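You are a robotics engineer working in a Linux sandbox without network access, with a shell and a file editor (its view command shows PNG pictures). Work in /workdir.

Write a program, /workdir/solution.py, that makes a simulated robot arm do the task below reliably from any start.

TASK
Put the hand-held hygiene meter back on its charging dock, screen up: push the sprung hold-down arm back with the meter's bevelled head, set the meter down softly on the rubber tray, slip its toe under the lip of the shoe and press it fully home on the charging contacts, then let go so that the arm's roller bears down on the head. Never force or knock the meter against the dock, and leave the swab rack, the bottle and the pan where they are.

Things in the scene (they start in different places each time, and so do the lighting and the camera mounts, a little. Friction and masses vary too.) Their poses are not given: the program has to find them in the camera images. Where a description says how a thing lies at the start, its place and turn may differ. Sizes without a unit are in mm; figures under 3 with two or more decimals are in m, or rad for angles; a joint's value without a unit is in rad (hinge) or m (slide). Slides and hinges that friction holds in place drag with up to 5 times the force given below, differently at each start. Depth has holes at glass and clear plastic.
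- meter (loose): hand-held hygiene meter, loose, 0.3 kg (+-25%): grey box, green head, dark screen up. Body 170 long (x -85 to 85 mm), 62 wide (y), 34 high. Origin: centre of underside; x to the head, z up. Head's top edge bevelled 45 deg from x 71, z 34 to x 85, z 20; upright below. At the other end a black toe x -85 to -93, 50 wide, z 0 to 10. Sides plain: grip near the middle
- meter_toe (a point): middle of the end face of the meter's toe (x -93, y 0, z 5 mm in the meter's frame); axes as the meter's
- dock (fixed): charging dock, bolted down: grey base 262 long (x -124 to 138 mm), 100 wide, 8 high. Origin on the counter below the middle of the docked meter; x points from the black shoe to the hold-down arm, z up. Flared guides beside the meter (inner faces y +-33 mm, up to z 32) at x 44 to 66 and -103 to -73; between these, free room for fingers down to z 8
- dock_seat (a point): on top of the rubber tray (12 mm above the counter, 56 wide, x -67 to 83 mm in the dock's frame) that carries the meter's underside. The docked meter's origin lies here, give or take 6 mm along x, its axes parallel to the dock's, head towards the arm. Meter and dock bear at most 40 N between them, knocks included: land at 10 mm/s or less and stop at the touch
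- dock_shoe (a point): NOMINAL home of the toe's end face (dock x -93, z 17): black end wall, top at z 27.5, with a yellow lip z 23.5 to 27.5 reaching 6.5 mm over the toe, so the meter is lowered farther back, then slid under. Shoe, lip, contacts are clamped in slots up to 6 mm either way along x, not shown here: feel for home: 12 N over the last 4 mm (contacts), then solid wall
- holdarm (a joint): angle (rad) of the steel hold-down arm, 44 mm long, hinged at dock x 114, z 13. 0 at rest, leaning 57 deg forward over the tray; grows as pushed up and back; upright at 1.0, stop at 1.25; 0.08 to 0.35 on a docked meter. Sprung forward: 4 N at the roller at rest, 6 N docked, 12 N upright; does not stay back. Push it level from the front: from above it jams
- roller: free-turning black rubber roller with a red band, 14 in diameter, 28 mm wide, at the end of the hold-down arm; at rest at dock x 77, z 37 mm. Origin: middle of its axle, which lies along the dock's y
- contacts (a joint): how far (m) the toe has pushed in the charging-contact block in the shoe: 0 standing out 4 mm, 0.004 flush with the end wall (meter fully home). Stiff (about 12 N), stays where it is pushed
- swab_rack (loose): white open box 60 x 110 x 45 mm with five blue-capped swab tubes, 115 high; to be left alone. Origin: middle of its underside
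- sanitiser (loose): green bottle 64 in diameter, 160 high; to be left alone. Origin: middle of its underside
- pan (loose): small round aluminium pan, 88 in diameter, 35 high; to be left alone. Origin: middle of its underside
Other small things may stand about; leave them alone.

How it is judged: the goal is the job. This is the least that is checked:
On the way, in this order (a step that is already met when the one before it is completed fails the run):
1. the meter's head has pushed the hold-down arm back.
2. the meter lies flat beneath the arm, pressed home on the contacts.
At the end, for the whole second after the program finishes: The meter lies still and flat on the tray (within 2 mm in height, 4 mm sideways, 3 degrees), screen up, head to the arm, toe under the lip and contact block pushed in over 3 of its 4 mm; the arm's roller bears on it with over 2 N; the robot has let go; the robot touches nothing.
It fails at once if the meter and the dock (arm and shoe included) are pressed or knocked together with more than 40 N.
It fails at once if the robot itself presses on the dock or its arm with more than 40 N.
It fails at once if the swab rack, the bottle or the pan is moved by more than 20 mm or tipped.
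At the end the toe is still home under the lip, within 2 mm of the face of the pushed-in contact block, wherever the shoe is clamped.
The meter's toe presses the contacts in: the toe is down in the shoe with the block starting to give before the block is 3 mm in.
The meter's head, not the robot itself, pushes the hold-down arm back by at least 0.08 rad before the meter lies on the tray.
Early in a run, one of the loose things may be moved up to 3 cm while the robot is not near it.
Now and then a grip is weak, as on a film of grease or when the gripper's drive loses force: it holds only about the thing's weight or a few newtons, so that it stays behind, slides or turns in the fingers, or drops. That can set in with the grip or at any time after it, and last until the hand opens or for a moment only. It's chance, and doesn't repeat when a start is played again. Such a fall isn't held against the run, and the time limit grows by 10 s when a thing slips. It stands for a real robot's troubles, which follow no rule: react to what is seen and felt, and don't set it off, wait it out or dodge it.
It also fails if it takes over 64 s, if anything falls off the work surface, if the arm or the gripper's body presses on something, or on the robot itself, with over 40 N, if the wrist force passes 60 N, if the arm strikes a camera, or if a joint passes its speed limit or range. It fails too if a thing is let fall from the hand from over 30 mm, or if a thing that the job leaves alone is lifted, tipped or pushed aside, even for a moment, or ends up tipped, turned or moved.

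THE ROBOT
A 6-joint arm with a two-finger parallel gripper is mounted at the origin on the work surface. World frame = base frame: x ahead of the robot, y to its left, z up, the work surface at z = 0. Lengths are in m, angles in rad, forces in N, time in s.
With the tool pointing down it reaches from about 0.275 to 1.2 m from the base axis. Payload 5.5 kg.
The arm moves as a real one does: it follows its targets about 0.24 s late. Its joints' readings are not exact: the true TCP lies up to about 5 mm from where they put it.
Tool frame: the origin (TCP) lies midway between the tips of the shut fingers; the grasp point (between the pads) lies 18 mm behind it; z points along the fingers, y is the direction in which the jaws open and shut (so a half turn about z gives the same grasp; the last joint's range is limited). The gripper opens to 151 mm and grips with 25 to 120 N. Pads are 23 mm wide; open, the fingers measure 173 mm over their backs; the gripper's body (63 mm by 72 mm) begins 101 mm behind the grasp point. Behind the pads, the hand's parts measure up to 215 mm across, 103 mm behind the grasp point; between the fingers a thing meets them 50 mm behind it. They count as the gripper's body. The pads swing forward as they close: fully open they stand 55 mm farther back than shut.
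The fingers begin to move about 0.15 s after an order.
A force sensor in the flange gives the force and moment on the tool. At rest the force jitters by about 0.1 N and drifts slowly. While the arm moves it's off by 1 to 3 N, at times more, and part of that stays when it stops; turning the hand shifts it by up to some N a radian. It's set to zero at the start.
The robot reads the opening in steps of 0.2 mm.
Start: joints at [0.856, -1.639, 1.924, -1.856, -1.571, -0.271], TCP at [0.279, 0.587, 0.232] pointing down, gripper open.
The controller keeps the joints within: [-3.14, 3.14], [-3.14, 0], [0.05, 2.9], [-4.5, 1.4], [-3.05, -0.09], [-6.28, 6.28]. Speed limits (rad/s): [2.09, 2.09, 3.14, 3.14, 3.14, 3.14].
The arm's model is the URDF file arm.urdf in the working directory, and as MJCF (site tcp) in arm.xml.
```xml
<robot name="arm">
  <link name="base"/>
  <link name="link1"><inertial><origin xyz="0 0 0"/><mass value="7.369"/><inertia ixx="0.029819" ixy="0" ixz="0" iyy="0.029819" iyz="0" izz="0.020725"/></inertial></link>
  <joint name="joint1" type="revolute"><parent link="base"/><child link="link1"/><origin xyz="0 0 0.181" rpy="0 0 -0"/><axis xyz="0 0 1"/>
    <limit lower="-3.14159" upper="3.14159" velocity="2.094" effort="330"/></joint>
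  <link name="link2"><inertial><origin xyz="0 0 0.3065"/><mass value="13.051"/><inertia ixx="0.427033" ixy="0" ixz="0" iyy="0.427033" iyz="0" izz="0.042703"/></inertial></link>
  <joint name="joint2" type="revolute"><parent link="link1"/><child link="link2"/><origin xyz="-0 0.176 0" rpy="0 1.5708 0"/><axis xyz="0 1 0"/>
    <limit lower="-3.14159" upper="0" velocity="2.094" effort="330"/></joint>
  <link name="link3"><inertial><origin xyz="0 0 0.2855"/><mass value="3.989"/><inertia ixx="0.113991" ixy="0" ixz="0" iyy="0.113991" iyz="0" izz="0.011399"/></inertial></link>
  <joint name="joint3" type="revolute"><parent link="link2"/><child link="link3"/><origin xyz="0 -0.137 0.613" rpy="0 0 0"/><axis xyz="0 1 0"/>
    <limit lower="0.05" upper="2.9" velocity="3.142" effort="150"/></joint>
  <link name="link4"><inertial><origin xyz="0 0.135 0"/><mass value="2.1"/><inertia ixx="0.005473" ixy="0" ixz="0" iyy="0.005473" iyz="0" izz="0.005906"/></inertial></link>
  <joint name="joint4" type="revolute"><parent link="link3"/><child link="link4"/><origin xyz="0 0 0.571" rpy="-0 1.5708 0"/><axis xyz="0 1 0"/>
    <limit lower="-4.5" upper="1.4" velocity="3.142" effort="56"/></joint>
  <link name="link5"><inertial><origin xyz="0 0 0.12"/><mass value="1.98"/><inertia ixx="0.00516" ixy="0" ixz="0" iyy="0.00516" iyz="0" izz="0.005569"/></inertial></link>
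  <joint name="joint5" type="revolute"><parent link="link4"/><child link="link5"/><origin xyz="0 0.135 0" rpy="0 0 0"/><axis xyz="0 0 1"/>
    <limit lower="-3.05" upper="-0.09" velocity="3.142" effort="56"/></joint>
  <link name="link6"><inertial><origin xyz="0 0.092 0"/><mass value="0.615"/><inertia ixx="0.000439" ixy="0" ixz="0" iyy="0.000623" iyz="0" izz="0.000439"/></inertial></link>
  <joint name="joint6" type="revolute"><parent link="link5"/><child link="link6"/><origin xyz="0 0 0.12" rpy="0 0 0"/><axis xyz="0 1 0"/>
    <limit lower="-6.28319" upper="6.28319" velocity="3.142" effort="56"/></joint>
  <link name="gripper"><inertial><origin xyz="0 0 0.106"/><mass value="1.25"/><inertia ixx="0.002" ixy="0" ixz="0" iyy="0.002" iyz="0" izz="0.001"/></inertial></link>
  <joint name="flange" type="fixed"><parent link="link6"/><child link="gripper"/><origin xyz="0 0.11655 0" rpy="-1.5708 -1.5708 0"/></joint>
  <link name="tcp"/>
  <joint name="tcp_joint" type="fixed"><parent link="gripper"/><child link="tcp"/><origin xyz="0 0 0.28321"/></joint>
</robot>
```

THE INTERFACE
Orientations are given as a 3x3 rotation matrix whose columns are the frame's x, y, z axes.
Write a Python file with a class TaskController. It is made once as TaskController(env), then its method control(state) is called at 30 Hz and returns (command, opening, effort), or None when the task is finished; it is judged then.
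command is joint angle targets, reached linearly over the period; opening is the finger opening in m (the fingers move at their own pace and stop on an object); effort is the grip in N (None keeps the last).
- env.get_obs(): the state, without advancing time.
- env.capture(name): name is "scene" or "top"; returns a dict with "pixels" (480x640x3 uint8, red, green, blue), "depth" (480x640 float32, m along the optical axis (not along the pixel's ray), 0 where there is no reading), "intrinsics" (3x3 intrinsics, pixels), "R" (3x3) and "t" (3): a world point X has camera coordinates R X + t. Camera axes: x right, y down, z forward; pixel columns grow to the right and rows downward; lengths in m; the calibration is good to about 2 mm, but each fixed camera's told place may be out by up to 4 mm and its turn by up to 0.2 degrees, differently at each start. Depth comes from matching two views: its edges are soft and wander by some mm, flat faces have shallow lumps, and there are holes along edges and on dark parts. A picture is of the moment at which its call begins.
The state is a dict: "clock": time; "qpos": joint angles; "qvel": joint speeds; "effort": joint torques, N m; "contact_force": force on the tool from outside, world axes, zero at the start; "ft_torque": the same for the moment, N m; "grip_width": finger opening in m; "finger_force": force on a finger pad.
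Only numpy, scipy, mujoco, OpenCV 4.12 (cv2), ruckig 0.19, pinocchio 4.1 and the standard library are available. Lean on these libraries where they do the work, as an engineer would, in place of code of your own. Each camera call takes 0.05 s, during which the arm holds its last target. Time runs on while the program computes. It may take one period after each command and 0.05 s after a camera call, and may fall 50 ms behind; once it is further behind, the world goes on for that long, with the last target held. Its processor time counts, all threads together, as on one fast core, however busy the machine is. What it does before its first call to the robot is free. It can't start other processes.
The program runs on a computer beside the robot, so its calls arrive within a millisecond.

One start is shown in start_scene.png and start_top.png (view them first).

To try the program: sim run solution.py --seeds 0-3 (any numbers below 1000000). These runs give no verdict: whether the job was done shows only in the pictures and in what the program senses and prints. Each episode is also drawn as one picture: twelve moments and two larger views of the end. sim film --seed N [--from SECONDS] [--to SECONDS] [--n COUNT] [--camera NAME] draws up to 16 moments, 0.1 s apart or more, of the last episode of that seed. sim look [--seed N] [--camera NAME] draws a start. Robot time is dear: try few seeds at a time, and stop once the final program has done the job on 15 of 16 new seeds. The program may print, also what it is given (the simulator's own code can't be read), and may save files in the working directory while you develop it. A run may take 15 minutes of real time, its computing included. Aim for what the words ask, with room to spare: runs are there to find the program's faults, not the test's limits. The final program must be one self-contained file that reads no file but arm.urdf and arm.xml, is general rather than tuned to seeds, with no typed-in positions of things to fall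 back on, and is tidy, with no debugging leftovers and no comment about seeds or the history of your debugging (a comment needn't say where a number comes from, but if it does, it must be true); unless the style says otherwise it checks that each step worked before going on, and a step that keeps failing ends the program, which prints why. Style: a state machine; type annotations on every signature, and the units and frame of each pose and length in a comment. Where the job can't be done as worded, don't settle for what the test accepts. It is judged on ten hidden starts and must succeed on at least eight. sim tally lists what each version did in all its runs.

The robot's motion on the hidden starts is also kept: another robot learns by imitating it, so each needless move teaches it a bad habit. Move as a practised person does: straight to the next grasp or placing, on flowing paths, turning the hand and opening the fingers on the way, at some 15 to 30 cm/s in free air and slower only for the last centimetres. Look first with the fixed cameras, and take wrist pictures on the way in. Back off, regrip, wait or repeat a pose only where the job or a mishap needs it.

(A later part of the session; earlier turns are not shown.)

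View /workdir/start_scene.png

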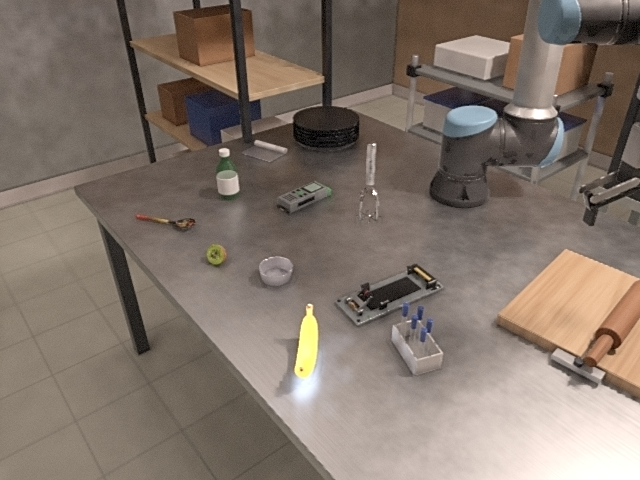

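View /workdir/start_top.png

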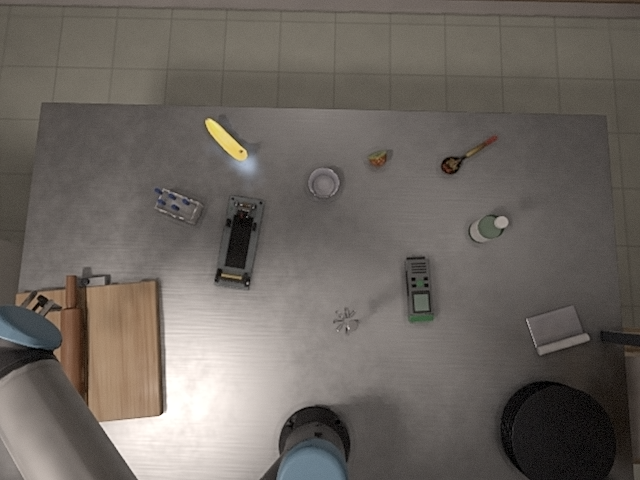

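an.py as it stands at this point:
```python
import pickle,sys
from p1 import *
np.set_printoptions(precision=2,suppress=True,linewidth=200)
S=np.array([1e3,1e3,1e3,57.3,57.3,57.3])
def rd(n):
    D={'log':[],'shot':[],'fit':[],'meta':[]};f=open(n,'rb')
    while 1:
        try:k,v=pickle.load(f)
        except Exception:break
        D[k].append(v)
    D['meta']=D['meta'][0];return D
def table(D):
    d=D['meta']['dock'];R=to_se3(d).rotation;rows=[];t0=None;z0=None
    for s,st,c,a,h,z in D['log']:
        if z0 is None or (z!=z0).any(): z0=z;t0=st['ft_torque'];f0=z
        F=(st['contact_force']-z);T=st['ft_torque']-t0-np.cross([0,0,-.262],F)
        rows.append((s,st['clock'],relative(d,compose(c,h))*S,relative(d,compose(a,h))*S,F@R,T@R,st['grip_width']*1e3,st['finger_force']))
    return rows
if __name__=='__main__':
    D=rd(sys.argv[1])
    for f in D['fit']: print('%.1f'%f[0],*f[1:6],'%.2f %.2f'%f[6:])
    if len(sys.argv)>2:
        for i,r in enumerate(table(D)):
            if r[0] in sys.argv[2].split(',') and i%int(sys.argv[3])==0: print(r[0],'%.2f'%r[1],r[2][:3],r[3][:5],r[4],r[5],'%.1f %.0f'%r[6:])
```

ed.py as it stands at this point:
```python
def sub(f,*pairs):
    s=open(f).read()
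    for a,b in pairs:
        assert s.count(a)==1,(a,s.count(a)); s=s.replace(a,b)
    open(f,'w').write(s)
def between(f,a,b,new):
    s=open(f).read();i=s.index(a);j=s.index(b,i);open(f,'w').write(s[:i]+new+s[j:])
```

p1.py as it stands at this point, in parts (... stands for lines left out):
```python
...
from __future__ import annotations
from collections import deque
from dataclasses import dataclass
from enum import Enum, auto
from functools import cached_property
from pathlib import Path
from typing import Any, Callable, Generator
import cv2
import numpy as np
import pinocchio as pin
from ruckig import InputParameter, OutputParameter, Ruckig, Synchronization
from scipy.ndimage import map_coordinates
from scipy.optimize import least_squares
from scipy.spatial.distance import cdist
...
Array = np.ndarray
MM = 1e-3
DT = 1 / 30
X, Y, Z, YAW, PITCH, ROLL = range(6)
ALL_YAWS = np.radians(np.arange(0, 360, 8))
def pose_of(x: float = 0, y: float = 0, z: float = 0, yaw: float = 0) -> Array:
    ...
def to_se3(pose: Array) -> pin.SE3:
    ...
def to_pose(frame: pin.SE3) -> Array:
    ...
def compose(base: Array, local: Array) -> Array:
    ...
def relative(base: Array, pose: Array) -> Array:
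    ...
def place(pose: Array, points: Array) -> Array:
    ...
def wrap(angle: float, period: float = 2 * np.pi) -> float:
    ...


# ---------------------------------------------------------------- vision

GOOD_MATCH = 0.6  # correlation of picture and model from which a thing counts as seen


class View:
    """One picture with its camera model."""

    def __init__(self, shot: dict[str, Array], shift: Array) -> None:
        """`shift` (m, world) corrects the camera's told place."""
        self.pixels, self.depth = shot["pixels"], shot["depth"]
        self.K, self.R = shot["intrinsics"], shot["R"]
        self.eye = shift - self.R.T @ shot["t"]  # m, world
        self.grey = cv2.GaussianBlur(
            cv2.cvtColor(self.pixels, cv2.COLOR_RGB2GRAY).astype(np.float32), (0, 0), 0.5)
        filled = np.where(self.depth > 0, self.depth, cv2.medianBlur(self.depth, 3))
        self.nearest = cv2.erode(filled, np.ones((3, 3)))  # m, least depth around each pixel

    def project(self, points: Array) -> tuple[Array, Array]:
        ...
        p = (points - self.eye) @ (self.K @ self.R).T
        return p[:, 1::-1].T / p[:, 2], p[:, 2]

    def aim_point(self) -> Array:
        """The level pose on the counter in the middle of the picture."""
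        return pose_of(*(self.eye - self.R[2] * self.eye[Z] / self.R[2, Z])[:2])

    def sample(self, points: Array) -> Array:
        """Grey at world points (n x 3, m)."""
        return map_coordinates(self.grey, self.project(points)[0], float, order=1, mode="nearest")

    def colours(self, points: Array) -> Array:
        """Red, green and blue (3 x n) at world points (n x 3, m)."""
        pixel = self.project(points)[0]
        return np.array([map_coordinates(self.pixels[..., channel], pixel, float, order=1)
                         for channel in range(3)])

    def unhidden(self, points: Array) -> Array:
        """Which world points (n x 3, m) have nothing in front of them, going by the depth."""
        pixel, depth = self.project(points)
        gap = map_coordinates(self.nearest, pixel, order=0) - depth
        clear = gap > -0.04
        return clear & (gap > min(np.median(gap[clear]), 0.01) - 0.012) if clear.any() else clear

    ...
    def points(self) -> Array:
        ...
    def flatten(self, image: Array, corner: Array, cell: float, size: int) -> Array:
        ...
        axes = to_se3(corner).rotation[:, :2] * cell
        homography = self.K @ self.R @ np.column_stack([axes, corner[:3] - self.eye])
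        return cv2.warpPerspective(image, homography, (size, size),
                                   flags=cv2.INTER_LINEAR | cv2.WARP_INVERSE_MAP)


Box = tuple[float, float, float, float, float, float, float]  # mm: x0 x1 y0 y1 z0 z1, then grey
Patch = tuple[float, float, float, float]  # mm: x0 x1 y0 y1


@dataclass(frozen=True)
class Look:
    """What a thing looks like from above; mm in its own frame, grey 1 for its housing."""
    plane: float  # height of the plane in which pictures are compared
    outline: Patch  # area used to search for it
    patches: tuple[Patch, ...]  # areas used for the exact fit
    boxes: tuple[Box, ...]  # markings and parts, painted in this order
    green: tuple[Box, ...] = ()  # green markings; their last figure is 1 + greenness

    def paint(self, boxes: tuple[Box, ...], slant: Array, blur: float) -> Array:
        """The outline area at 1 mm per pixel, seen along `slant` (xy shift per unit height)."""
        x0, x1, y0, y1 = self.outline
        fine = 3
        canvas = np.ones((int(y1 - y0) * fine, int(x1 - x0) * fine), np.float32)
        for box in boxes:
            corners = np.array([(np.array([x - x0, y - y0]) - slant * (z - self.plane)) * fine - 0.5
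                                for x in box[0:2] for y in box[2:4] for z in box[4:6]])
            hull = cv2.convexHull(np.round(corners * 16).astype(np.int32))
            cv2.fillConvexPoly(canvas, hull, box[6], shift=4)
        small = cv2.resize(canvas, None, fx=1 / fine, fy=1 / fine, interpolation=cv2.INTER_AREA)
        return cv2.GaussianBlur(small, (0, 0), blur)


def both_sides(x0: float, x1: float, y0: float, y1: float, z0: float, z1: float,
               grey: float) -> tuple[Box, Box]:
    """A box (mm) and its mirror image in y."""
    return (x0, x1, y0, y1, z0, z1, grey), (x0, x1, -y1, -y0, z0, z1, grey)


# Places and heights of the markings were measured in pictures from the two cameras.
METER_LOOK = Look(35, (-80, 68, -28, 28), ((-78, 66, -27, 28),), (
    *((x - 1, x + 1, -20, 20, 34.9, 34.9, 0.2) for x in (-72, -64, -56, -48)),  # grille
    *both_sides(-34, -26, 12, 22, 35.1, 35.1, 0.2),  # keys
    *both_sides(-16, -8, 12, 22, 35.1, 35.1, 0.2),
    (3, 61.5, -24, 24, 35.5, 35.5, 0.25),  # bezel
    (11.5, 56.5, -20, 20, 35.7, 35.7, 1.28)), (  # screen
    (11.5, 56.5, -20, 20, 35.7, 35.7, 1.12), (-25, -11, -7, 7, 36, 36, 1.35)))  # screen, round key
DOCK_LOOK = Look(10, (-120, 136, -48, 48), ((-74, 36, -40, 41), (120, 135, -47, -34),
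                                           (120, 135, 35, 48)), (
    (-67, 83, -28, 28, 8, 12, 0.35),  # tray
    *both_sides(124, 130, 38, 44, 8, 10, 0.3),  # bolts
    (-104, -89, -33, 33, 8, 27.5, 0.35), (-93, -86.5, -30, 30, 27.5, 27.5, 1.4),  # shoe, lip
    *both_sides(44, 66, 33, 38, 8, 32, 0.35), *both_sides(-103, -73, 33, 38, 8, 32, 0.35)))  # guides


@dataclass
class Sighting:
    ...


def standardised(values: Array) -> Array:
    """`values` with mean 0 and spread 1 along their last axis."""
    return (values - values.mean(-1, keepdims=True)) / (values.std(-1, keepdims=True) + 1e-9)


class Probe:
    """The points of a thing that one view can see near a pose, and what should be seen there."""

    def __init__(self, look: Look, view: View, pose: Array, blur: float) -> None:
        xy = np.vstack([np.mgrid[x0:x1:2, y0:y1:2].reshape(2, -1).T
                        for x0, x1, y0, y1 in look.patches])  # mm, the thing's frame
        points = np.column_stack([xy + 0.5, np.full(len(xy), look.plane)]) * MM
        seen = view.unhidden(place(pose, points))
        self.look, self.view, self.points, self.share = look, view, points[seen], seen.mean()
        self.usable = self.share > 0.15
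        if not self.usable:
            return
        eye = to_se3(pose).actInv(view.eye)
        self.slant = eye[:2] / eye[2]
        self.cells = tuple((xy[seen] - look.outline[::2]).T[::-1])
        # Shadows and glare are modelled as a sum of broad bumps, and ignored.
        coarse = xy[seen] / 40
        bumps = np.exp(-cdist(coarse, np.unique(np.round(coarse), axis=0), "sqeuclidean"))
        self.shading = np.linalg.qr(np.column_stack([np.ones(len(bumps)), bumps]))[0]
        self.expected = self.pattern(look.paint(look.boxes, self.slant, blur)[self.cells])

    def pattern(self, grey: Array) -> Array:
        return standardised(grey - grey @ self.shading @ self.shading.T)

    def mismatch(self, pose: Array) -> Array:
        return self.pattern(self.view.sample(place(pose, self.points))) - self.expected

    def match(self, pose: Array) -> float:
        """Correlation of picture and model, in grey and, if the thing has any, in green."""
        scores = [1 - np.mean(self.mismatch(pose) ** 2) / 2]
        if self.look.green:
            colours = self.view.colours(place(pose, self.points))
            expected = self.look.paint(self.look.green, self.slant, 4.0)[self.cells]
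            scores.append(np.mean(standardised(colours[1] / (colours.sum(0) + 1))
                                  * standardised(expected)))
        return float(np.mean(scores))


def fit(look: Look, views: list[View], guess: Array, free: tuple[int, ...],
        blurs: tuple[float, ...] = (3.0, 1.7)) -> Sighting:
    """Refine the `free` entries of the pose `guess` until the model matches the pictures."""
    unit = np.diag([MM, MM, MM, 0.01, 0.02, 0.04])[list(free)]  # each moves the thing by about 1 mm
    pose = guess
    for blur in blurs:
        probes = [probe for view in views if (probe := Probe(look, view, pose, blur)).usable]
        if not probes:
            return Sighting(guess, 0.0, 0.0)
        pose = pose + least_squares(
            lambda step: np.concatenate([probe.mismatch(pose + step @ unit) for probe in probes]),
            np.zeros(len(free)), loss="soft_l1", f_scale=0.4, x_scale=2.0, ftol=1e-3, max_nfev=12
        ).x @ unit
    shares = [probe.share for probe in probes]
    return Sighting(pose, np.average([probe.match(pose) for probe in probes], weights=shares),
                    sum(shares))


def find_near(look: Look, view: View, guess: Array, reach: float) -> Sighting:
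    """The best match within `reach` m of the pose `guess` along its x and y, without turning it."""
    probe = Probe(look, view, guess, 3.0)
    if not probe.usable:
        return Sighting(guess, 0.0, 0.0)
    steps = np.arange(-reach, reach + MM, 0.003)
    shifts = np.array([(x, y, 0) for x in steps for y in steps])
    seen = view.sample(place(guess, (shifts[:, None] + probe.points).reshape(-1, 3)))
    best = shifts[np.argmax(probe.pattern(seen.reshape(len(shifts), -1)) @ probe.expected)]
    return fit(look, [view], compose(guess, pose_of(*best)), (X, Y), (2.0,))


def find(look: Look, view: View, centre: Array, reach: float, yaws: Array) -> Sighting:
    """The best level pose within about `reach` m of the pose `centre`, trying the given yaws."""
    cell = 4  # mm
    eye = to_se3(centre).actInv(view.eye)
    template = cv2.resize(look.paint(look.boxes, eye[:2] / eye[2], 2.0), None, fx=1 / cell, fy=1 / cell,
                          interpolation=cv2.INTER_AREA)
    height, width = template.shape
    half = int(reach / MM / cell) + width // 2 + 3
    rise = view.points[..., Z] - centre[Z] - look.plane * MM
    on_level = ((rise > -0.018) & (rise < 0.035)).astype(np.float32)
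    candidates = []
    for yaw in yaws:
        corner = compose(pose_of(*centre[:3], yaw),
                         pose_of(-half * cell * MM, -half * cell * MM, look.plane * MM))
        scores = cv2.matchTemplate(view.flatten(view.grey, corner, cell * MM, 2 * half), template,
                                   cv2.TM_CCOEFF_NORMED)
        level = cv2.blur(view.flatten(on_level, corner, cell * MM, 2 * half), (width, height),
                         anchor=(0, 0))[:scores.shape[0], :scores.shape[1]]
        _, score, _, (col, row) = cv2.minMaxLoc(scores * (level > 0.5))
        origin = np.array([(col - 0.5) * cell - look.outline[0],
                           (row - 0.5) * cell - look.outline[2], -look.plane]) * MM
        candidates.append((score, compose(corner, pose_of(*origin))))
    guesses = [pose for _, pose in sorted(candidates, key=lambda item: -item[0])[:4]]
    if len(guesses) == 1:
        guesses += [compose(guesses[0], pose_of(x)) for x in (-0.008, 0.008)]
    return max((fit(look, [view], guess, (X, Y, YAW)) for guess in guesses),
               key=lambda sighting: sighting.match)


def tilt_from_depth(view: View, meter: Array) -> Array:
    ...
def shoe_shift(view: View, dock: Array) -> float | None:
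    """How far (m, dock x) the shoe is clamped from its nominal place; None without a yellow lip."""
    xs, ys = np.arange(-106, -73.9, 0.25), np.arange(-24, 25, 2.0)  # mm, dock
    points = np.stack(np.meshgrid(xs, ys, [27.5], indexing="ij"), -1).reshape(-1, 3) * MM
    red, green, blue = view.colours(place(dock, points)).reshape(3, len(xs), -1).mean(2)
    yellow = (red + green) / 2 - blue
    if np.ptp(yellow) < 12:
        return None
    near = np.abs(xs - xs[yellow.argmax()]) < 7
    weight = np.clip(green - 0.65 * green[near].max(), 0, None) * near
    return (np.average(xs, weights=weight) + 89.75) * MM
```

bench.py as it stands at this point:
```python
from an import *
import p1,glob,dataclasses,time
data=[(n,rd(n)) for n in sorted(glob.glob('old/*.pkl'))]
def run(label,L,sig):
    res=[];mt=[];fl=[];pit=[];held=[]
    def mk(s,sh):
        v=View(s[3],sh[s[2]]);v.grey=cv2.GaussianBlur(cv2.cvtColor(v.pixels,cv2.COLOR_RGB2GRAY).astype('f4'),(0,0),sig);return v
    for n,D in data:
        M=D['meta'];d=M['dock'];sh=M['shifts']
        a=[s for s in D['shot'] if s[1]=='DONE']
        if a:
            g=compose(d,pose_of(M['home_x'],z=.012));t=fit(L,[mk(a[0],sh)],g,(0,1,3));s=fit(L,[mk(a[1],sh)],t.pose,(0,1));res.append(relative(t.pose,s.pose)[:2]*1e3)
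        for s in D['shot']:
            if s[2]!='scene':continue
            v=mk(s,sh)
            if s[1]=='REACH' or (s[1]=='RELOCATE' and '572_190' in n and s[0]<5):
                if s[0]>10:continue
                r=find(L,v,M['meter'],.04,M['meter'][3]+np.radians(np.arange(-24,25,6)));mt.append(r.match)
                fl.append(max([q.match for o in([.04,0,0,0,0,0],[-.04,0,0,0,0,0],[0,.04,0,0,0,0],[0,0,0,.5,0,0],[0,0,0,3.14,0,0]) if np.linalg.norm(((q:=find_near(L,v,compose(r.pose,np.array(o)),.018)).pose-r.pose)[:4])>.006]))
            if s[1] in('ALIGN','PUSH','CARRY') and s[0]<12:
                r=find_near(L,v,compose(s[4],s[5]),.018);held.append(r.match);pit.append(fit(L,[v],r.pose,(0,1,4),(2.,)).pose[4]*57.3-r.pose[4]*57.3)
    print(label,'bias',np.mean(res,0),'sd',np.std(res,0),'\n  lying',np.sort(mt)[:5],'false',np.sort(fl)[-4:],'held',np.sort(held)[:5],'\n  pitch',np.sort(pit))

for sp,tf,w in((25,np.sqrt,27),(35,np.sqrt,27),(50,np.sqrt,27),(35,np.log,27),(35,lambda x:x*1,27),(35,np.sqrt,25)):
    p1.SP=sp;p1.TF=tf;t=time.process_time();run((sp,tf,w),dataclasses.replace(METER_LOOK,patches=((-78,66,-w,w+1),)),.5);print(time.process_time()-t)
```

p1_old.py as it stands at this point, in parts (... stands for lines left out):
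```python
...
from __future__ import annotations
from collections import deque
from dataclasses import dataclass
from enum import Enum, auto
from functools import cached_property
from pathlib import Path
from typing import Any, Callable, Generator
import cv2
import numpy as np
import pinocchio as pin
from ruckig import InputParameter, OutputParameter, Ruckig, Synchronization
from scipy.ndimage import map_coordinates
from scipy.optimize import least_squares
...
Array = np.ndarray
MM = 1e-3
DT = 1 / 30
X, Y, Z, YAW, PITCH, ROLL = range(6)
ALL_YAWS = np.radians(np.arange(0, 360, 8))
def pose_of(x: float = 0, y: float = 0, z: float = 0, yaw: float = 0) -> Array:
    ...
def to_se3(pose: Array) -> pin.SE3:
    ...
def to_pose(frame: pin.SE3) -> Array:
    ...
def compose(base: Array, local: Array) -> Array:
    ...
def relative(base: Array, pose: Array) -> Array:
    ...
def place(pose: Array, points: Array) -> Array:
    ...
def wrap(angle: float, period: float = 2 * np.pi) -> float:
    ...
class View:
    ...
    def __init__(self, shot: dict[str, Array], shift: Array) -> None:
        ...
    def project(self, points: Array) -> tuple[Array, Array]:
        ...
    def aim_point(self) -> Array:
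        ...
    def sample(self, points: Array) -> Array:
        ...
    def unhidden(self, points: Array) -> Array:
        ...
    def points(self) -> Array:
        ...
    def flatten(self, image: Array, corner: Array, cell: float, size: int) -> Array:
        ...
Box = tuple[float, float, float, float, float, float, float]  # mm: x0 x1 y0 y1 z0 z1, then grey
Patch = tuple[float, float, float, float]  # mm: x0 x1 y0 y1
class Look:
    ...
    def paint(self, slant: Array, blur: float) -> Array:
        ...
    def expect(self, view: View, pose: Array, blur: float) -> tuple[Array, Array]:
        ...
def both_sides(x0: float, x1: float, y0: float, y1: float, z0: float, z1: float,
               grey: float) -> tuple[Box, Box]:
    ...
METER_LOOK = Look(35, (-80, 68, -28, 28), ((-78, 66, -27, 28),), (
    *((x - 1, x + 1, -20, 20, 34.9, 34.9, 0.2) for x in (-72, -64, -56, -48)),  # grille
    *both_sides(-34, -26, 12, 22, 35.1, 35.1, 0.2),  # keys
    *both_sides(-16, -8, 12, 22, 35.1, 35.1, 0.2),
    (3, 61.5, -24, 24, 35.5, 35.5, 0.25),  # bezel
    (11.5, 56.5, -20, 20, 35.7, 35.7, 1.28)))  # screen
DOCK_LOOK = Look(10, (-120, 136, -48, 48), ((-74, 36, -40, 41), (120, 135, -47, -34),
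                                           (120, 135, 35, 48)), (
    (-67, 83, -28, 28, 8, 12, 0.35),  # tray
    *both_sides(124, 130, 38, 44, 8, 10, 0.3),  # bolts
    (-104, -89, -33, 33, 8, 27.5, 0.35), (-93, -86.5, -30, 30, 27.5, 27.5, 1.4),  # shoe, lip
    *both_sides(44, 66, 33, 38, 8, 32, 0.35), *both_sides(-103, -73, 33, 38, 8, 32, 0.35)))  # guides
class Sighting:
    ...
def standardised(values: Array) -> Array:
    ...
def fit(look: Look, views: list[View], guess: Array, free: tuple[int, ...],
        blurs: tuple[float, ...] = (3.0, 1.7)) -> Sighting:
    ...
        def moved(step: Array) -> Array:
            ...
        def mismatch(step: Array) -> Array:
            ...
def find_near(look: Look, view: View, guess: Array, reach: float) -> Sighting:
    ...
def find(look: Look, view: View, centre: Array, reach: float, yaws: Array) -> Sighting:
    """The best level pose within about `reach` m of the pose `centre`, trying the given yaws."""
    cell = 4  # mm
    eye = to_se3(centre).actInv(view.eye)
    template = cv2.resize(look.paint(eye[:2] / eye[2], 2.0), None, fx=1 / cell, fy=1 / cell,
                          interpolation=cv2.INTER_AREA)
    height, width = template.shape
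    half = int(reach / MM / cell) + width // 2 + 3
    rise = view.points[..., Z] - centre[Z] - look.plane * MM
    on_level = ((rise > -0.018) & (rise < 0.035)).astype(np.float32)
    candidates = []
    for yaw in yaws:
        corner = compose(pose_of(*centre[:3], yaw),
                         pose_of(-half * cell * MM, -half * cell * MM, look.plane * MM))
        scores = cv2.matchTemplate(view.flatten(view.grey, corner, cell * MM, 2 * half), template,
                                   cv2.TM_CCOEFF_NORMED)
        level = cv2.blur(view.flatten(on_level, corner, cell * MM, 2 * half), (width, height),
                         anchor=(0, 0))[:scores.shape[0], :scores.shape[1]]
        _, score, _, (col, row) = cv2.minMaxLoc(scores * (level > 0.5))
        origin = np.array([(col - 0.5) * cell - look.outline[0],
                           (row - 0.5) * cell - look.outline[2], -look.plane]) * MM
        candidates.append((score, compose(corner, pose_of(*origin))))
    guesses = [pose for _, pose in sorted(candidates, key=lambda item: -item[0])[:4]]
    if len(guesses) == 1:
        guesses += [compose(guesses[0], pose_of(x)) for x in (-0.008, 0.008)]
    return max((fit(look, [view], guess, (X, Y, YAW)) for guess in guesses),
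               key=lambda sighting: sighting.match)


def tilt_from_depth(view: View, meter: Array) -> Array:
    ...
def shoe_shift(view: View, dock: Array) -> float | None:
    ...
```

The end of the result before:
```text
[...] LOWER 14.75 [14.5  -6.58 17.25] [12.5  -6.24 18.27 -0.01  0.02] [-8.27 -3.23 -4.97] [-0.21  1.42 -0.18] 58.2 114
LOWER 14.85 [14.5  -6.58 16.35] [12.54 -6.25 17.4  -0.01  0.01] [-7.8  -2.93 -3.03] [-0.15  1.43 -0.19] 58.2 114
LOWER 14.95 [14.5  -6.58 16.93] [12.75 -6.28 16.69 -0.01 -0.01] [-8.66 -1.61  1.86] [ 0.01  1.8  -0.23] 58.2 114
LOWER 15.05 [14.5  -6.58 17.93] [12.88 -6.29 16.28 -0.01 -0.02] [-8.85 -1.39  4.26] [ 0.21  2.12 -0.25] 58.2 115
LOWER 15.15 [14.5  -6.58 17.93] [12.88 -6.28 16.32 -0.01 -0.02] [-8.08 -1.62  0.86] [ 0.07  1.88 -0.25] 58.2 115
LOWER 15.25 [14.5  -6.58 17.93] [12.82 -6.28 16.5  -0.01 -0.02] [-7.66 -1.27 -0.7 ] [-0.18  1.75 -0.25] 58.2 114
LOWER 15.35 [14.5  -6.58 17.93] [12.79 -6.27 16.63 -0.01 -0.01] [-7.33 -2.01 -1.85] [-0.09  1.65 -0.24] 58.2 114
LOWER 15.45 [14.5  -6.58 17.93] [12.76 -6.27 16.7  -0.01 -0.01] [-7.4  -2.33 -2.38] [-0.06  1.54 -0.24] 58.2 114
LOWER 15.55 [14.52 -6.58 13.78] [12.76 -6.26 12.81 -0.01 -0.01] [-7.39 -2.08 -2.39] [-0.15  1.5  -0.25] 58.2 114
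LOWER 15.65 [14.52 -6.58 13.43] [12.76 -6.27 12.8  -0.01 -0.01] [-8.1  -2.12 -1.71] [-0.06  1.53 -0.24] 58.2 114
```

```bash
cd /workdir; python3 an.py data/r_544_-160.pkl CARRY 2 | grep ^CARRY | cut -c1-12,60-200; cat > t7.py <<'E'
from an import *
import glob
for n in sorted(glob.glob('old/*.pkl')):
    D=rd(n);M=D['meta'];T=table(D);out=[]
    v0=View(D['shot'][1][3],M['shifts']['scene'])
    P=v0.points.reshape(-1,3);k=(np.linalg.norm(P[:,:2]-M['dock'][:2],axis=1)<.25)&(abs(P[:,2])<.012)
    for s in D['shot']:
        if s[2]=='scene' and s[1] in('ALIGN','PUSH') and s[0]<15:
            v=View(s[3],M['shifts']['scene']);r=find_near(METER_LOOK,v,compose(s[4],s[5]),.018)
            p=Probe(METER_LOOK,v,r.pose,2).points;p=p[(abs(p[:,1])<.018)];W=place(r.pose,p);px,dep=v.project(W)
            g=map_coordinates(v.depth,px,order=0)-dep
            out.append(np.median(g)*(v.eye[2]-W[0,2])/dep.mean()*1e3+np.median(P[k,2])*1e3)
    w=[(r[6],r[7]) for r in T if r[0]=='CARRY']
    print(n,np.array(out), np.array(w[12:13]+w[-1:]).ravel())
E
python3 t7.py
```

```text
CARRY 5.15 [.88   0.  ] [-2.03 -1.8  15.84] [0.02 0.75 0.02] 58.9 106
CARRY 5.22 [.88  -0.  ] [-2.38 -2.13 16.14] [0.1  0.67 0.02] 58.9 106
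CARRY 5.28 [.88  -0.  ] [-0.09 -0.44 10.5 ] [0.07 0.29 0.02] 58.9 105
CARRY 5.35 [.88   0.02] [ 0.71 -0.19 -2.54] [0.09 0.05 0.01] 58.9 107
CARRY 5.42 [  71.88    0.08] [-0.33 -0.48 -5.41] [ 0.14 -0.    0.01] 58.9 107
CARRY 5.48 [  71.88    0.1 ] [-0.46  0.29 -5.45] [-0.04 -0.09  0.02] 58.9 107
CARRY 5.55 [  71.88    0.11] [ 0.24 -0.73 -4.7 ] [0.22 0.08 0.03] 58.9 107
CARRY 5.62 [  71.88    0.1 ] [-0.59  0.36 -4.  ] [-0.07 -0.15 -0.  ] 58.9 107
CARRY 5.68 [.86   0.09] [-0.38 -0.06 -4.88] [ 0.1  -0.09  0.01] 58.9 107
CARRY 5.75 [.76   0.08] [ 0.5  -0.17 -4.31] [0.21 0.15 0.02] 58.9 107
CARRY 5.82 [.39   0.06] [-0.96  1.43 -3.01] [-0.12 -0.21  0.02] 58.9 107
CARRY 5.93 [.88   0.05] [-0.11  1.49 -2.4 ] [-0.19  0.01 -0.  ] 58.9 107
CARRY 6.00 [.6    0.05] [-0.02  2.16 -2.46] [-0.24  0.07  0.01] 58.9 107
CARRY 6.07 [.78   0.05] [ 0.21  2.08 -2.9 ] [-0.2   0.14 -0.01] 58.9 107
CARRY 6.13 [.49   0.06] [ 1.39  2.08 -3.9 ] [-0.26  0.43 -0.  ] 58.9 107
CARRY 6.20 [.85   0.06] [ 0.1   2.36 -2.73] [-0.43  0.07 -0.02] 58.9 107
CARRY 6.27 [.97   0.06] [ 1.39  2.29 -2.87] [-0.46  0.39 -0.  ] 58.9 107
CARRY 6.33 [.94   0.06] [-0.01  1.41 -3.37] [-0.26  0.01 -0.01] 58.9 107
CARRY 6.40 [.82   0.06] [ 1.32  1.83 -2.47] [-0.35  0.46 -0.02] 58.7 106
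CARRY 6.47 [.63   0.06] [ 0.5  1.2 -3.2] [-0.27  0.21 -0.02] 60.7 46
CARRY 6.53 [.41   0.06] [ 2.28  1.69 -3.64] [-0.36  0.6  -0.02] 58.2 114
CARRY 6.60 [.17   0.06] [ 0.37  1.55 -4.32] [-0.36  0.09 -0.04] 58.2 114
CARRY 6.67 [.91   0.06] [ 0.65  1.46 -5.03] [-0.34  0.17 -0.03] 58.2 114
CARRY 6.73 [.64   0.05] [ 0.06  0.53 -4.68] [-0.1  -0.   -0.05] 58.2 114
CARRY 6.80 [.38   0.05] [ 2.1   2.16 -3.63] [-0.52  0.55 -0.05] 58.2 114
CARRY 6.87 [.1    0.05] [ 0.22  1.49 -4.15] [-0.36  0.07 -0.06] 58.2 114
CARRY 6.93 [.83   0.05] [-0.03  2.81 -4.25] [-0.7  -0.03 -0.07] 58.2 114
CARRY 7.00 [.55   0.05] [ 2.32  1.35 -4.07] [-0.32  0.61 -0.07] 58.2 114
CARRY 7.07 [.28   0.05] [ 1.67  0.68 -4.08] [-0.15  0.42 -0.07] 58.2 114
CARRY 7.13 [.     0.05] [ 0.84  2.59 -3.71] [-0.68  0.21 -0.08] 58.2 114
CARRY 7.20 [.74   0.04] [ 1.47  2.23 -3.04] [-0.66  0.35 -0.08] 58.2 114
CARRY 7.27 [.58   0.05] [ 1.18  1.53 -3.27] [-0.57  0.26 -0.1 ] 58.2 114
CARRY 7.33 [.69   0.04] [ 2.34  0.64 -3.37] [-0.41  0.54 -0.1 ] 58.2 114
CARRY 7.40 [0.03] [ 2.28  1.24 -2.69] [-0.61  0.5  -0.11] 58.2 114
CARRY 7.47 [0.03] [ 2.35  1.15 -2.56] [-0.56  0.56 -0.12] 58.2 114
CARRY 7.53 [0.04] [ 2.11  1.08 -2.73] [-0.48  0.51 -0.11] 58.2 114
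CARRY 7.60 [0.04] [ 2.13  1.68 -2.93] [-0.56  0.54 -0.11] 58.2 114
CARRY 7.67 [0.04] [ 2.14  2.41 -2.98] [-0.7   0.55 -0.12] 58.2 114
old/b_r_507_-299.pkl [3.02 0.51] [ 58.69 107.37  58.69 107.34]
old/b_r_544_294.pkl [ 1.6  -1.12] [ 58.69 107.11  58.69 107.09]
old/b_r_546_-182.pkl [-0.5   2.94] [ 58.69 107.33  58.69 107.33]
old/b_r_568_-119.pkl [ 0.87 -0.34] [ 58.91 107.16  58.69 107.15]
old/b_r_572_190.pkl [] []
old/b_r_576_-104.pkl [-0.62  0.7 ] [ 58.91 107.39  58.91 107.34]
old/c_r_438_206.pkl [-0.03 -0.97] [ 58.91 107.23  58.91 107.25]
old/c_r_476_-323.pkl [5.11 5.05] [ 61.6    9.27  58.69 107.4 ]
old/c_r_515_105.pkl [ 3.56 -0.86] [ 58.91 107.18  58.91 107.16]
old/c_r_544_-160.pkl [7.06 4.23] [ 58.91 107.39  58.24 114.21]
old/c_r_546_-182.pkl [-1.76  1.06] [ 60.26  45.06  58.69 107.33]
old/c_r_573_190.pkl [3.06 1.07] [ 58.69 107.18  58.69 107.15]
old/r_507_-299.pkl [0.98 3.47] [ 58.69 107.37  58.69 109.83]
old/r_522_203.pkl [0.72] [ 61.82   6.16  58.69 107.35]
old/r_527_221.pkl [0.97 0.01] [ 58.69 107.24  58.69 107.2 ]
old/r_568_-119.pkl [1.46 1.76] [ 58.91 107.17  58.69 107.15]
```

```bash
cd /workdir; python3 - <<'E'
from ed import *
between('p1.py','    def sample(','    def unhidden','''    def sample(self, image: Array, points: Array) -> Array:
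        """Values of one of this view's images at world points (n x 3, m)."""
        return map_coordinates(image, self.project(points)[0], float, order=1, mode="nearest")

''')
sub('p1.py',('''        filled = np.where''','''        self.green = cv2.blur(self.pixels[..., 1] / (3 * self.grey + 10), (2, 2)) if 0 else cv2.GaussianBlur(
            self.pixels[..., 1] / (cv2.transform(self.pixels.astype(np.float32), np.ones((1, 3))) + 3), (0, 0), 0.6)
        filled = np.where'''),
('view.colours(place(dock, points)).reshape(3, len(xs), -1).mean(2)','''(view.sample(view.pixels[..., channel], place(dock, points))
                        .reshape(len(xs), -1).mean(1) for channel in range(3))'''))
between('p1.py','        self.slant = eye','def fit(','''        slant = eye[:2] / eye[2]
        cells = tuple((xy[seen] - look.outline[::2]).T[::-1])
        # Shadows and glare are modelled as a sum of broad bumps, and ignored.
        coarse = xy[seen] / 40
        bumps = np.exp(-cdist(coarse, np.unique(np.round(coarse), axis=0), "sqeuclidean"))
        self.shading = np.linalg.qr(np.column_stack([np.ones(len(bumps)), bumps]))[0]
        self.layers = [(view.grey, self.pattern(look.paint(look.boxes, slant, blur)[cells]))]
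        if look.green:
            self.layers.append((view.green, self.pattern(look.paint(look.green, slant, blur + 2)[cells])))

    def pattern(self, values: Array) -> Array:
        return standardised(values - values @ self.shading @ self.shading.T)

    def mismatch(self, poses: list[Array]) -> Array:
        """Picture less model, by layer, pose and point."""
        points = np.vstack([place(pose, self.points) for pose in poses])
        return np.array([self.pattern(self.view.sample(image, points).reshape(len(poses), -1)) - expected
                         for image, expected in self.layers])

    def match(self, poses: list[Array]) -> Array:
        """Correlation of picture and model at each pose."""
        self.scores = 1 - np.mean(self.mismatch(poses) ** 2, 2) / 2
        return self.scores.mean(0)


''')
sub('p1.py',('probe.mismatch(pose + step @ unit) for','(probe.mismatch([pose + step @ unit]) * WT[:len(probe.layers)]).ravel() for'),('probe.match(pose) for','probe.match([pose])[0] for'),
('class View:','WT=np.array([1,1.])[:,None,None]\nclass View:'))
between('p1.py','    shifts = np.array([(x, y, 0)','\n\ndef find(','''    poses = [compose(guess, pose_of(x, y)) for x in steps for y in steps]
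    return fit(look, [view], poses[np.argmax(probe.match(poses))], (X, Y), (2.0,))
''')
s=open('bench.py').read();s=s[:s.index('for sp,tf')]+'''
for w in(0,.5,1):
    p1.WT=np.array([1,w])[:,None,None];run(w,METER_LOOK,.5)
'''
s=s.replace("held.append(r.match);","held.append(r.match);pr=Probe(L,v,r.pose,2);pr.match([r.pose]);label==.5 and r.match<.75 and print(n,s[1],pr.scores.T,relative(compose(s[4],s[5]),r.pose)[:2]*1e3);")
open('bench.py','w').write(s)
E
OMP_NUM_THREADS=1 python3 bench.py
```

```text
0 bias [0.01 0.04] sd [0.53 0.56] 
  lying [0.71 0.72 0.73 0.74 0.74] false [0.42 0.42 0.43 0.43] held [0.17 0.2  0.3  0.3  0.3 ] 
  pitch [-1.93 -1.26 -0.47 -0.45 -0.44 -0.4  -0.31 -0.27 -0.17 -0.16 -0.13 -0.13 -0.12 -0.09 -0.09 -0.03 -0.01  0.01  0.03  0.12  0.13  0.13  0.17  0.21  0.21  0.24  0.33  0.34  0.44  0.51  0.51  0.55  0.62
  0.62  0.63  0.65  0.72  0.78  1.09  1.97]
old/b_r_507_-299.pkl CARRY [[0.89 0.2 ]] [-1.74  2.97]
old/b_r_507_-299.pkl ALIGN [[ 0.83 -0.16]] [ 1.11 -1.35]
old/b_r_507_-299.pkl PUSH [[ 0.83 -0.17]] [-0.25 -1.27]
old/b_r_546_-182.pkl ALIGN [[ 0.88 -0.15]] [0.29 2.  ]
old/b_r_546_-182.pkl PUSH [[ 0.79 -0.1 ]] [0.51 5.42]
old/b_r_568_-119.pkl PUSH [[0.94 0.43]] [-0.05  0.16]
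old/b_r_576_-104.pkl ALIGN [[0.89 0.59]] [2.46 3.3 ]
old/b_r_576_-104.pkl PUSH [[0.89 0.2 ]] [-0.72  3.29]
old/c_r_438_206.pkl CARRY [[0.76 0.03]] [-1.1 -0.4]
old/c_r_438_206.pkl ALIGN [[0.03 0.27]] [-7.92  1.2 ]
old/c_r_438_206.pkl PUSH [[0.17 0.26]] [-1.72  0.04]
old/c_r_515_105.pkl CARRY [[0.85 0.57]] [1.1  7.46]
old/c_r_544_-160.pkl ALIGN [[0.79 0.02]] [ 0.7  11.04]
old/c_r_544_-160.pkl PUSH [[ 0.83 -0.07]] [-0.27 11.19]
old/c_r_546_-182.pkl ALIGN [[ 0.86 -0.22]] [-2.11  2.14]
old/c_r_573_190.pkl CARRY [[0.72 0.09]] [ 0.7  -1.31]
old/c_r_573_190.pkl ALIGN [[0.62 0.8 ]] [ 0.16 -0.6 ]
old/c_r_573_190.pkl PUSH [[0.55 0.8 ]] [-0.61 -0.52]
old/r_507_-299.pkl CARRY [[0.89 0.29]] [-1.82  2.7 ]
old/r_507_-299.pkl ALIGN [[ 0.82 -0.17]] [ 0.87 -1.39]
old/r_507_-299.pkl PUSH [[ 0.85 -0.24]] [ 1.03 -0.76]
old/r_527_221.pkl ALIGN [[0.8  0.59]] [-3.76  1.88]
old/r_527_221.pkl PUSH [[0.8  0.64]] [0.92 2.25]
old/r_568_-119.pkl ALIGN [[0.95 0.41]] [ 3.42 -0.21]
old/r_568_-119.pkl PUSH [[0.95 0.18]] [ 1.65 -0.15]
0.5 bias [0.02 0.12] sd [0.52 0.52] 
  lying [0.71 0.72 0.73 0.74 0.74] false [0.46 0.47 0.48 0.49] held [0.18 0.2  0.3  0.3  0.3 ] 
  pitch [-1.94 -1.3  -0.76 -0.6  -0.57 -0.55 -0.38 -0.35 -0.33 -0.31 -0.29 -0.28 -0.18 -0.14 -0.14 -0.14 -0.05 -0.01  0.01  0.02  0.03  0.06  0.13  0.16  0.16  0.25  0.25  0.33  0.33  0.4   0.5   0.5   0.54
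  0.58  0.58  0.59  0.65  0.76  0.81  2.04]
1 bias [0.02 0.24] sd [0.5  0.46] 
  lying [0.71 0.72 0.73 0.74 0.74] false [0.48 0.48 0.48 0.49] held [0.19 0.2  0.3  0.3  0.3 ] 
  pitch [-1.91 -1.28 -1.11 -1.01 -0.79 -0.76 -0.68 -0.64 -0.43 -0.34 -0.34 -0.31 -0.3  -0.27 -0.26 -0.23 -0.23 -0.17 -0.16 -0.06 -0.    0.07  0.08  0.15  0.19  0.25  0.29  0.32  0.34  0.36  0.38  0.4   0.41
  0.48  0.5   0.5   0.57  0.58  0.78  2.13]
```

```bash
cd /workdir; python3 - <<'E'
from ed import *
between('p1.py','        self.grey = cv2.Gauss','        filled = np.where','''        smooth = cv2.GaussianBlur(self.pixels.astype(np.float32), (0, 0), 0.5)
        self.grey = cv2.cvtColor(smooth, cv2.COLOR_RGB2GRAY)
        self.greenness = smooth[..., 1] / (cv2.transform(smooth, np.ones((1, 3))) + 1e-3)
''')
between('p1.py','@dataclass(frozen=True)\nclass Look','def both_sides','''@dataclass(frozen=True)
class Look:
    """What a thing looks like from above; mm in its own frame, brightness 1 for its housing."""
    plane: float  # height of the plane in which pictures are compared
    outline: Patch  # area that is painted, and used to search for the thing
    patches: tuple[Patch, ...]  # areas used for the exact fit
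    boxes: tuple[Box, ...]  # markings and parts, painted in this order
    green: Look | None = None  # the same for greenness, which outlasts shadows and glare

    def paint(self, slant: Array, blur: float) -> Array:
        """The outline area at 1 mm per pixel, seen along `slant` (xy shift per unit height)."""
        x0, x1, y0, y1 = self.outline
        fine = 3
        canvas = np.ones(((y1 - y0) * fine, (x1 - x0) * fine), np.float32)
        for box in self.boxes:
            corners = np.array([(np.array([x - x0, y - y0]) - slant * (z - self.plane)) * fine - 0.5
                                for x in box[0:2] for y in box[2:4] for z in box[4:6]])
            hull = cv2.convexHull(np.round(corners * 16).astype(np.int32))
            cv2.fillConvexPoly(canvas, hull, box[6], shift=4)
        small = cv2.resize(canvas, None, fx=1 / fine, fy=1 / fine, interpolation=cv2.INTER_AREA)
        return cv2.GaussianBlur(small, (0, 0), blur)


''')
between('p1.py','# Places and heights','DOCK_LOOK =','''# Places and heights of the markings were measured in pictures from the two cameras.
METER_GREEN = Look(35, (-84, 96, -36, 36), ((-78, 81, -27, 28),), (
    (70, 78, -31, 31, 20, 31, 1.35), (70, 85, -31, 31, 0, 22, 1.35),  # head
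    (-85, 70, -31, 31, 34, 34, 1.0),  # top of the housing
    (11.5, 56.5, -20, 20, 35.7, 35.7, 1.12), (-25, -11, -7, 7, 36, 36, 1.3)))  # screen, round key
METER_LOOK = Look(35, (-80, 68, -28, 28), ((-78, 66, -27, 28),), (
    *((x - 1, x + 1, -20, 20, 34.9, 34.9, 0.2) for x in (-72, -64, -56, -48)),  # grille
    *both_sides(-34, -26, 12, 22, 35.1, 35.1, 0.2),  # keys
    *both_sides(-16, -8, 12, 22, 35.1, 35.1, 0.2),
    (3, 61.5, -24, 24, 35.5, 35.5, 0.25),  # bezel
    (11.5, 56.5, -20, 20, 35.7, 35.7, 1.28)), METER_GREEN)  # screen
''')
between('p1.py','class Probe:','def find(','''class Probe:
    """The points of a thing that one view can see near a pose, and what should be seen there."""

    def __init__(self, look: Look, view: View, pose: Array, blur: float, green: bool) -> None:
        xy = np.vstack([np.mgrid[x0:x1:2, y0:y1:2].reshape(2, -1).T
                        for x0, x1, y0, y1 in look.patches])  # mm, the thing's frame
        points = np.column_stack([xy + 0.5, np.full(len(xy), look.plane)]) * MM
        seen = view.unhidden(place(pose, points))
        self.view, self.points, self.share = view, points[seen], seen.mean()
        self.image, self.weight = (view.greenness, GW) if green else (view.grey, 1.0)
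        if self.share < LEAST_SHARE:
            return
        shading = np.ones((len(self.points), 1))
        if not green:  # shadows and glare are modelled as a sum of broad bumps, and ignored
            coarse = xy[seen] / 40
            shading = np.hstack([shading, np.exp(
                -cdist(coarse, np.unique(np.round(coarse), axis=0), "sqeuclidean"))])
        self.shading = np.linalg.qr(shading)[0]
        eye = to_se3(pose).actInv(view.eye)
        columns, rows = (xy[seen] - look.outline[::2]).T
        self.expected = self.pattern(look.paint(eye[:2] / eye[2], blur)[rows, columns])

    def pattern(self, values: Array) -> Array:
        return standardised(values - values @ self.shading @ self.shading.T)

    def mismatch(self, poses: list[Array]) -> Array:
        """Picture less model, by pose and point."""
        values = self.view.sample(self.image, np.vstack([place(pose, self.points) for pose in poses]))
        return self.pattern(values.reshape(len(poses), -1)) - self.expected

    def match(self, poses: list[Array]) -> Array:
        """Correlation of picture and model at each pose."""
        return 1 - np.mean(self.mismatch(poses) ** 2, 1) / 2


def probes_for(look: Look, views: list[View], pose: Array, blur: float) -> list[Probe]:
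    """Grey and green probes of the views that see enough of the thing."""
    probes = [Probe(look, view, pose, blur, False) for view in views]
    probes = [probe for probe in probes if probe.share >= LEAST_SHARE]
    if look.green:
        probes += [Probe(look.green, probe.view, pose, blur + 1.5, True) for probe in probes]
    return [probe for probe in probes if probe.share >= LEAST_SHARE]


def fit(look: Look, views: list[View], guess: Array, free: tuple[int, ...],
        blurs: tuple[float, ...] = (3.0, 1.7)) -> Sighting:
    """Refine the `free` entries of the pose `guess` until the model matches the pictures."""
    unit = np.diag([MM, MM, MM, 0.01, 0.02, 0.04])[list(free)]  # each moves the thing by about 1 mm
    pose = guess
    for blur in blurs:
        probes = probes_for(look, views, pose, blur)
        if not probes:
            return Sighting(guess, 0.0, 0.0)
        pose = pose + least_squares(
            lambda step: np.concatenate([probe.weight * probe.mismatch([pose + step @ unit])[0]
                                         for probe in probes]),
            np.zeros(len(free)), loss="soft_l1", f_scale=0.4, x_scale=2.0, ftol=1e-3, max_nfev=12
        ).x @ unit
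    shares = [probe.share for probe in probes]
    match = np.average([probe.match([pose])[0] for probe in probes], weights=shares)
    return Sighting(pose, match, max(shares))


def find_near(look: Look, view: View, guess: Array, reach: float) -> Sighting:
    """The best match within `reach` m of the pose `guess` along its x and y, without turning it."""
    steps = np.arange(-reach, reach + MM, 0.003)
    poses = [compose(guess, pose_of(x, y)) for x in steps for y in steps]
    scores = sum(probe.match(poses) for probe in probes_for(look, [view], guess, 3.0))
    return fit(look, [view], poses[np.argmax(scores)], (X, Y), (2.0,))


''')
sub('p1.py',('WT=np.array([1,1.])[:,None,None]\n','GW=.5\nLEAST_SHARE = 0.15  # of a thing that must be in sight\n\n\n'),('look.paint(look.boxes, eye','look.paint(eye'),('Patch = tuple[float, float, float, float]','Patch = tuple[int, int, int, int]'))
s=open('bench.py').read()
s=s.replace("p1.WT=np.array([1,w])[:,None,None]","p1.GW=w").replace("pr=Probe(L,v,r.pose,2);pr.match([r.pose]);","").replace("pr.scores.T","np.array([p.match([r.pose])[0] for p in probes_for(L,[v],r.pose,2)])").replace("(0,.5,1)","(0.01,.5,1)").replace("r.match<.75","r.match<.8")
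open('bench.py','w').write(s)
E
OMP_NUM_THREADS=1 python3 bench.py
```

```text
0.01 bias [0.01 0.04] sd [0.53 0.56] 
  lying [0.75 0.77 0.77 0.79 0.79] false [0.5  0.51 0.55 0.56] held [0.51 0.56 0.7  0.73 0.78] 
  pitch [-1.93 -1.5  -1.26 -0.47 -0.45 -0.45 -0.4  -0.31 -0.27 -0.17 -0.16 -0.13 -0.12 -0.12 -0.09 -0.09 -0.03  0.01  0.02  0.12  0.13  0.13  0.17  0.21  0.21  0.24  0.33  0.34  0.44  0.51  0.52  0.55  0.62
  0.62  0.63  0.65  0.72  0.78  1.09  1.97]
old/b_r_544_294.pkl CARRY [0.83 0.74] [0.74 5.2 ]
old/c_r_438_206.pkl ALIGN [0.13 0.87] [-7.74 12.86]
old/c_r_438_206.pkl PUSH [0.2  0.89] [-0.19 -0.12]
old/c_r_573_190.pkl ALIGN [0.62 0.83] [-0.05 -0.5 ]
old/c_r_573_190.pkl PUSH [0.54 0.85] [-0.77 -0.55]
old/r_527_221.pkl CARRY [0.82 0.75] [-0.28 -1.09]
0.5 bias [-0.    0.13] sd [0.49 0.54] 
  lying [0.75 0.77 0.78 0.79 0.79] false [0.49 0.5  0.55 0.55] held [0.52 0.56 0.7  0.73 0.78] 
  pitch [-2.36 -2.   -1.33 -0.95 -0.87 -0.68 -0.67 -0.57 -0.52 -0.39 -0.29 -0.28 -0.21 -0.19 -0.18 -0.15 -0.15 -0.11 -0.08 -0.05 -0.03 -0.02  0.05  0.08  0.1   0.16  0.19  0.31  0.35  0.42  0.46  0.48  0.5
  0.56  0.59  0.6   0.64  0.73  0.96  1.88]
1 bias [-0.02  0.27] sd [0.43 0.51] 
  lying [0.75 0.77 0.77 0.79 0.79] false [0.49 0.49 0.55 0.55] held [0.51 0.55 0.7  0.73 0.77] 
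  pitch [-2.96 -2.09 -1.83 -1.47 -1.44 -1.02 -0.87 -0.76 -0.65 -0.45 -0.44 -0.38 -0.36 -0.36 -0.33 -0.31 -0.29 -0.27 -0.26 -0.22 -0.2  -0.08 -0.04 -0.01  0.04  0.07  0.13  0.16  0.24  0.25  0.32  0.32  0.35
  0.4   0.54  0.56  0.59  0.62  0.83  1.8 ]
```

```bash
cd /workdir; python3 - <<'E'
from ed import *
sub('p1.py',('Look(35, (-84, 96, -36, 36), ((-78, 81, -27, 28),), (','Look(35, (-60, 104, -48, 48), ((-40, 93, -40, 41),), ('),
('''        pose = pose + least_squares(
            lambda step: np.concatenate([probe.weight * probe.mismatch([pose + step @ unit])[0]
                                         for probe in probes]),''','''        weights = [probe.weight * np.clip(probe.match([pose])[0], 0.2, 0.8) for probe in probes]
        pose = pose + least_squares(
            lambda step: np.concatenate([weight * probe.mismatch([pose + step @ unit])[0]
                                         for weight, probe in zip(weights, probes)]),'''),('f_scale=0.4','f_scale=0.3'),
('scores = sum(probe.match(poses) for probe in probes_for(look, [view], guess, 3.0))','scores = sum(probe.match(poses) ** 3 for probe in probes_for(look, [view], guess, 3.0))'))
s=open('bench.py').read()
s=s.replace("fl.append(max([q.match for","fl.append(np.max([[p.match([q.pose])[0] for p in probes_for(L,[v],q.pose,2)] for").replace(">.006]))",">.006 and len(probes_for(L,[v],q.pose,2))==2],0))").replace("np.sort(fl)[-4:]","np.sort(fl,0)[-4:].T").replace("(0.01,.5,1)","(.3,.5)").replace("r.match<.8","r.match<.78")
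open('bench.py','w').write(s)
E
OMP_NUM_THREADS=1 python3 bench.py
```

```text
0.3 bias [0.01 0.1 ] sd [0.52 0.54] 
  lying [0.69 0.73 0.73 0.75 0.76] false [[0.39 0.4  0.43 0.44]
 [0.74 0.75 0.77 0.77]] held [0.58 0.59 0.67 0.68 0.75] 
  pitch [-1.96 -1.34 -1.1  -0.82 -0.56 -0.53 -0.48 -0.48 -0.45 -0.36 -0.28 -0.25 -0.23 -0.18 -0.17 -0.17 -0.13 -0.1  -0.07 -0.02  0.06  0.1   0.11  0.11  0.12  0.17  0.17  0.31  0.42  0.45  0.49  0.51  0.55
  0.64  0.65  0.65  0.68  0.74  0.96  1.89]
old/b_r_544_294.pkl CARRY [0.83 0.45] [0.76 5.24]
old/c_r_438_206.pkl ALIGN [0.07 0.95] [-5.54  0.16]
old/c_r_438_206.pkl PUSH [0.15 0.94] [-2.37  0.18]
old/c_r_573_190.pkl PUSH [0.53 0.89] [-1.42 -0.45]
old/r_527_221.pkl CARRY [0.82 0.52] [-0.27 -1.11]
0.5 bias [0.   0.16] sd [0.51 0.52] 
  lying [0.69 0.73 0.73 0.75 0.76] false [[0.41 0.42 0.43 0.47]
 [0.88 0.89 0.9  0.91]] held [0.56 0.58 0.67 0.68 0.75] 
  pitch [-2.   -1.44 -1.26 -1.22 -0.91 -0.66 -0.63 -0.59 -0.51 -0.4  -0.38 -0.33 -0.3  -0.21 -0.2  -0.19 -0.18 -0.16 -0.12 -0.05 -0.04 -0.03  0.01  0.04  0.09  0.11  0.12  0.29  0.34  0.43  0.45  0.45  0.47
  0.54  0.65  0.68  0.69  0.69  0.86  1.84]
```

```bash
cd /workdir; cat > t8.py <<'E'
from an import *
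import glob,dataclasses,p1
G=dataclasses.replace(METER_LOOK,green=None);cases=[]
for n in sorted(glob.glob('old/*.pkl')):
    D=rd(n);M=D['meta']
    for s in D['shot']:
        if s[2]=='scene' and s[1] in('ALIGN','PUSH') and s[0]<15:
            v=View(s[3],M['shifts']['scene']);r=find_near(G,v,compose(s[4],s[5]),.018)
            if r.match>.7: cases.append((v,r.pose))
def gfit(L,v,pose):
    for _ in range(2):
        p=Probe(L,v,pose,3.2,True);pose=compose(pose,pose_of(*least_squares(lambda s:p.mismatch([compose(pose,pose_of(*s*1e-3))])[0],[0.,0.],loss='soft_l1',f_scale=.6).x*1e-3))
    return pose,p.match([pose])[0]
for x0 in(69,71):
  for patch in((-40,93,-40,41),(-40,83,-35,36),(-78,81,-27,28)):
    L=Look(35,(-84,104,-48,48),(patch,),(*((x0,x,-31,31,0,105-x,1.35) for x in(71,75,80,85)),(11.5,56.5,-20,20,35.7,35.7,1.12),(-25,-11,-7,7,36,36,1.3)))
    R=[(gfit(L,v,p),p) for v,p in cases];e=np.array([relative(p,g[0])[:2]*1e3 for g,p in R])
    print(x0,patch,e.mean(0),e.std(0),np.sort([g[1] for g,p in R])[[0,10]])
E
python3 t8.py
```

```text
69 (-40, 93, -40, 41) [-0.47  0.78] [1.01 2.25] [0.92 0.95]
69 (-40, 83, -35, 36) [-0.17  1.16] [0.96 2.04] [0.92 0.94]
69 (-78, 81, -27, 28) [-0.87  1.97] [1.37 2.16] [0.9  0.94]
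71 (-40, 93, -40, 41) [-2.17  0.14] [0.9 2.3] [0.94 0.95]
71 (-40, 83, -35, 36) [-2.46  0.55] [1.24 2.22] [0.9  0.93]
71 (-78, 81, -27, 28) [-3.3  1.6] [1.55 2.71] [0.87 0.93]
```

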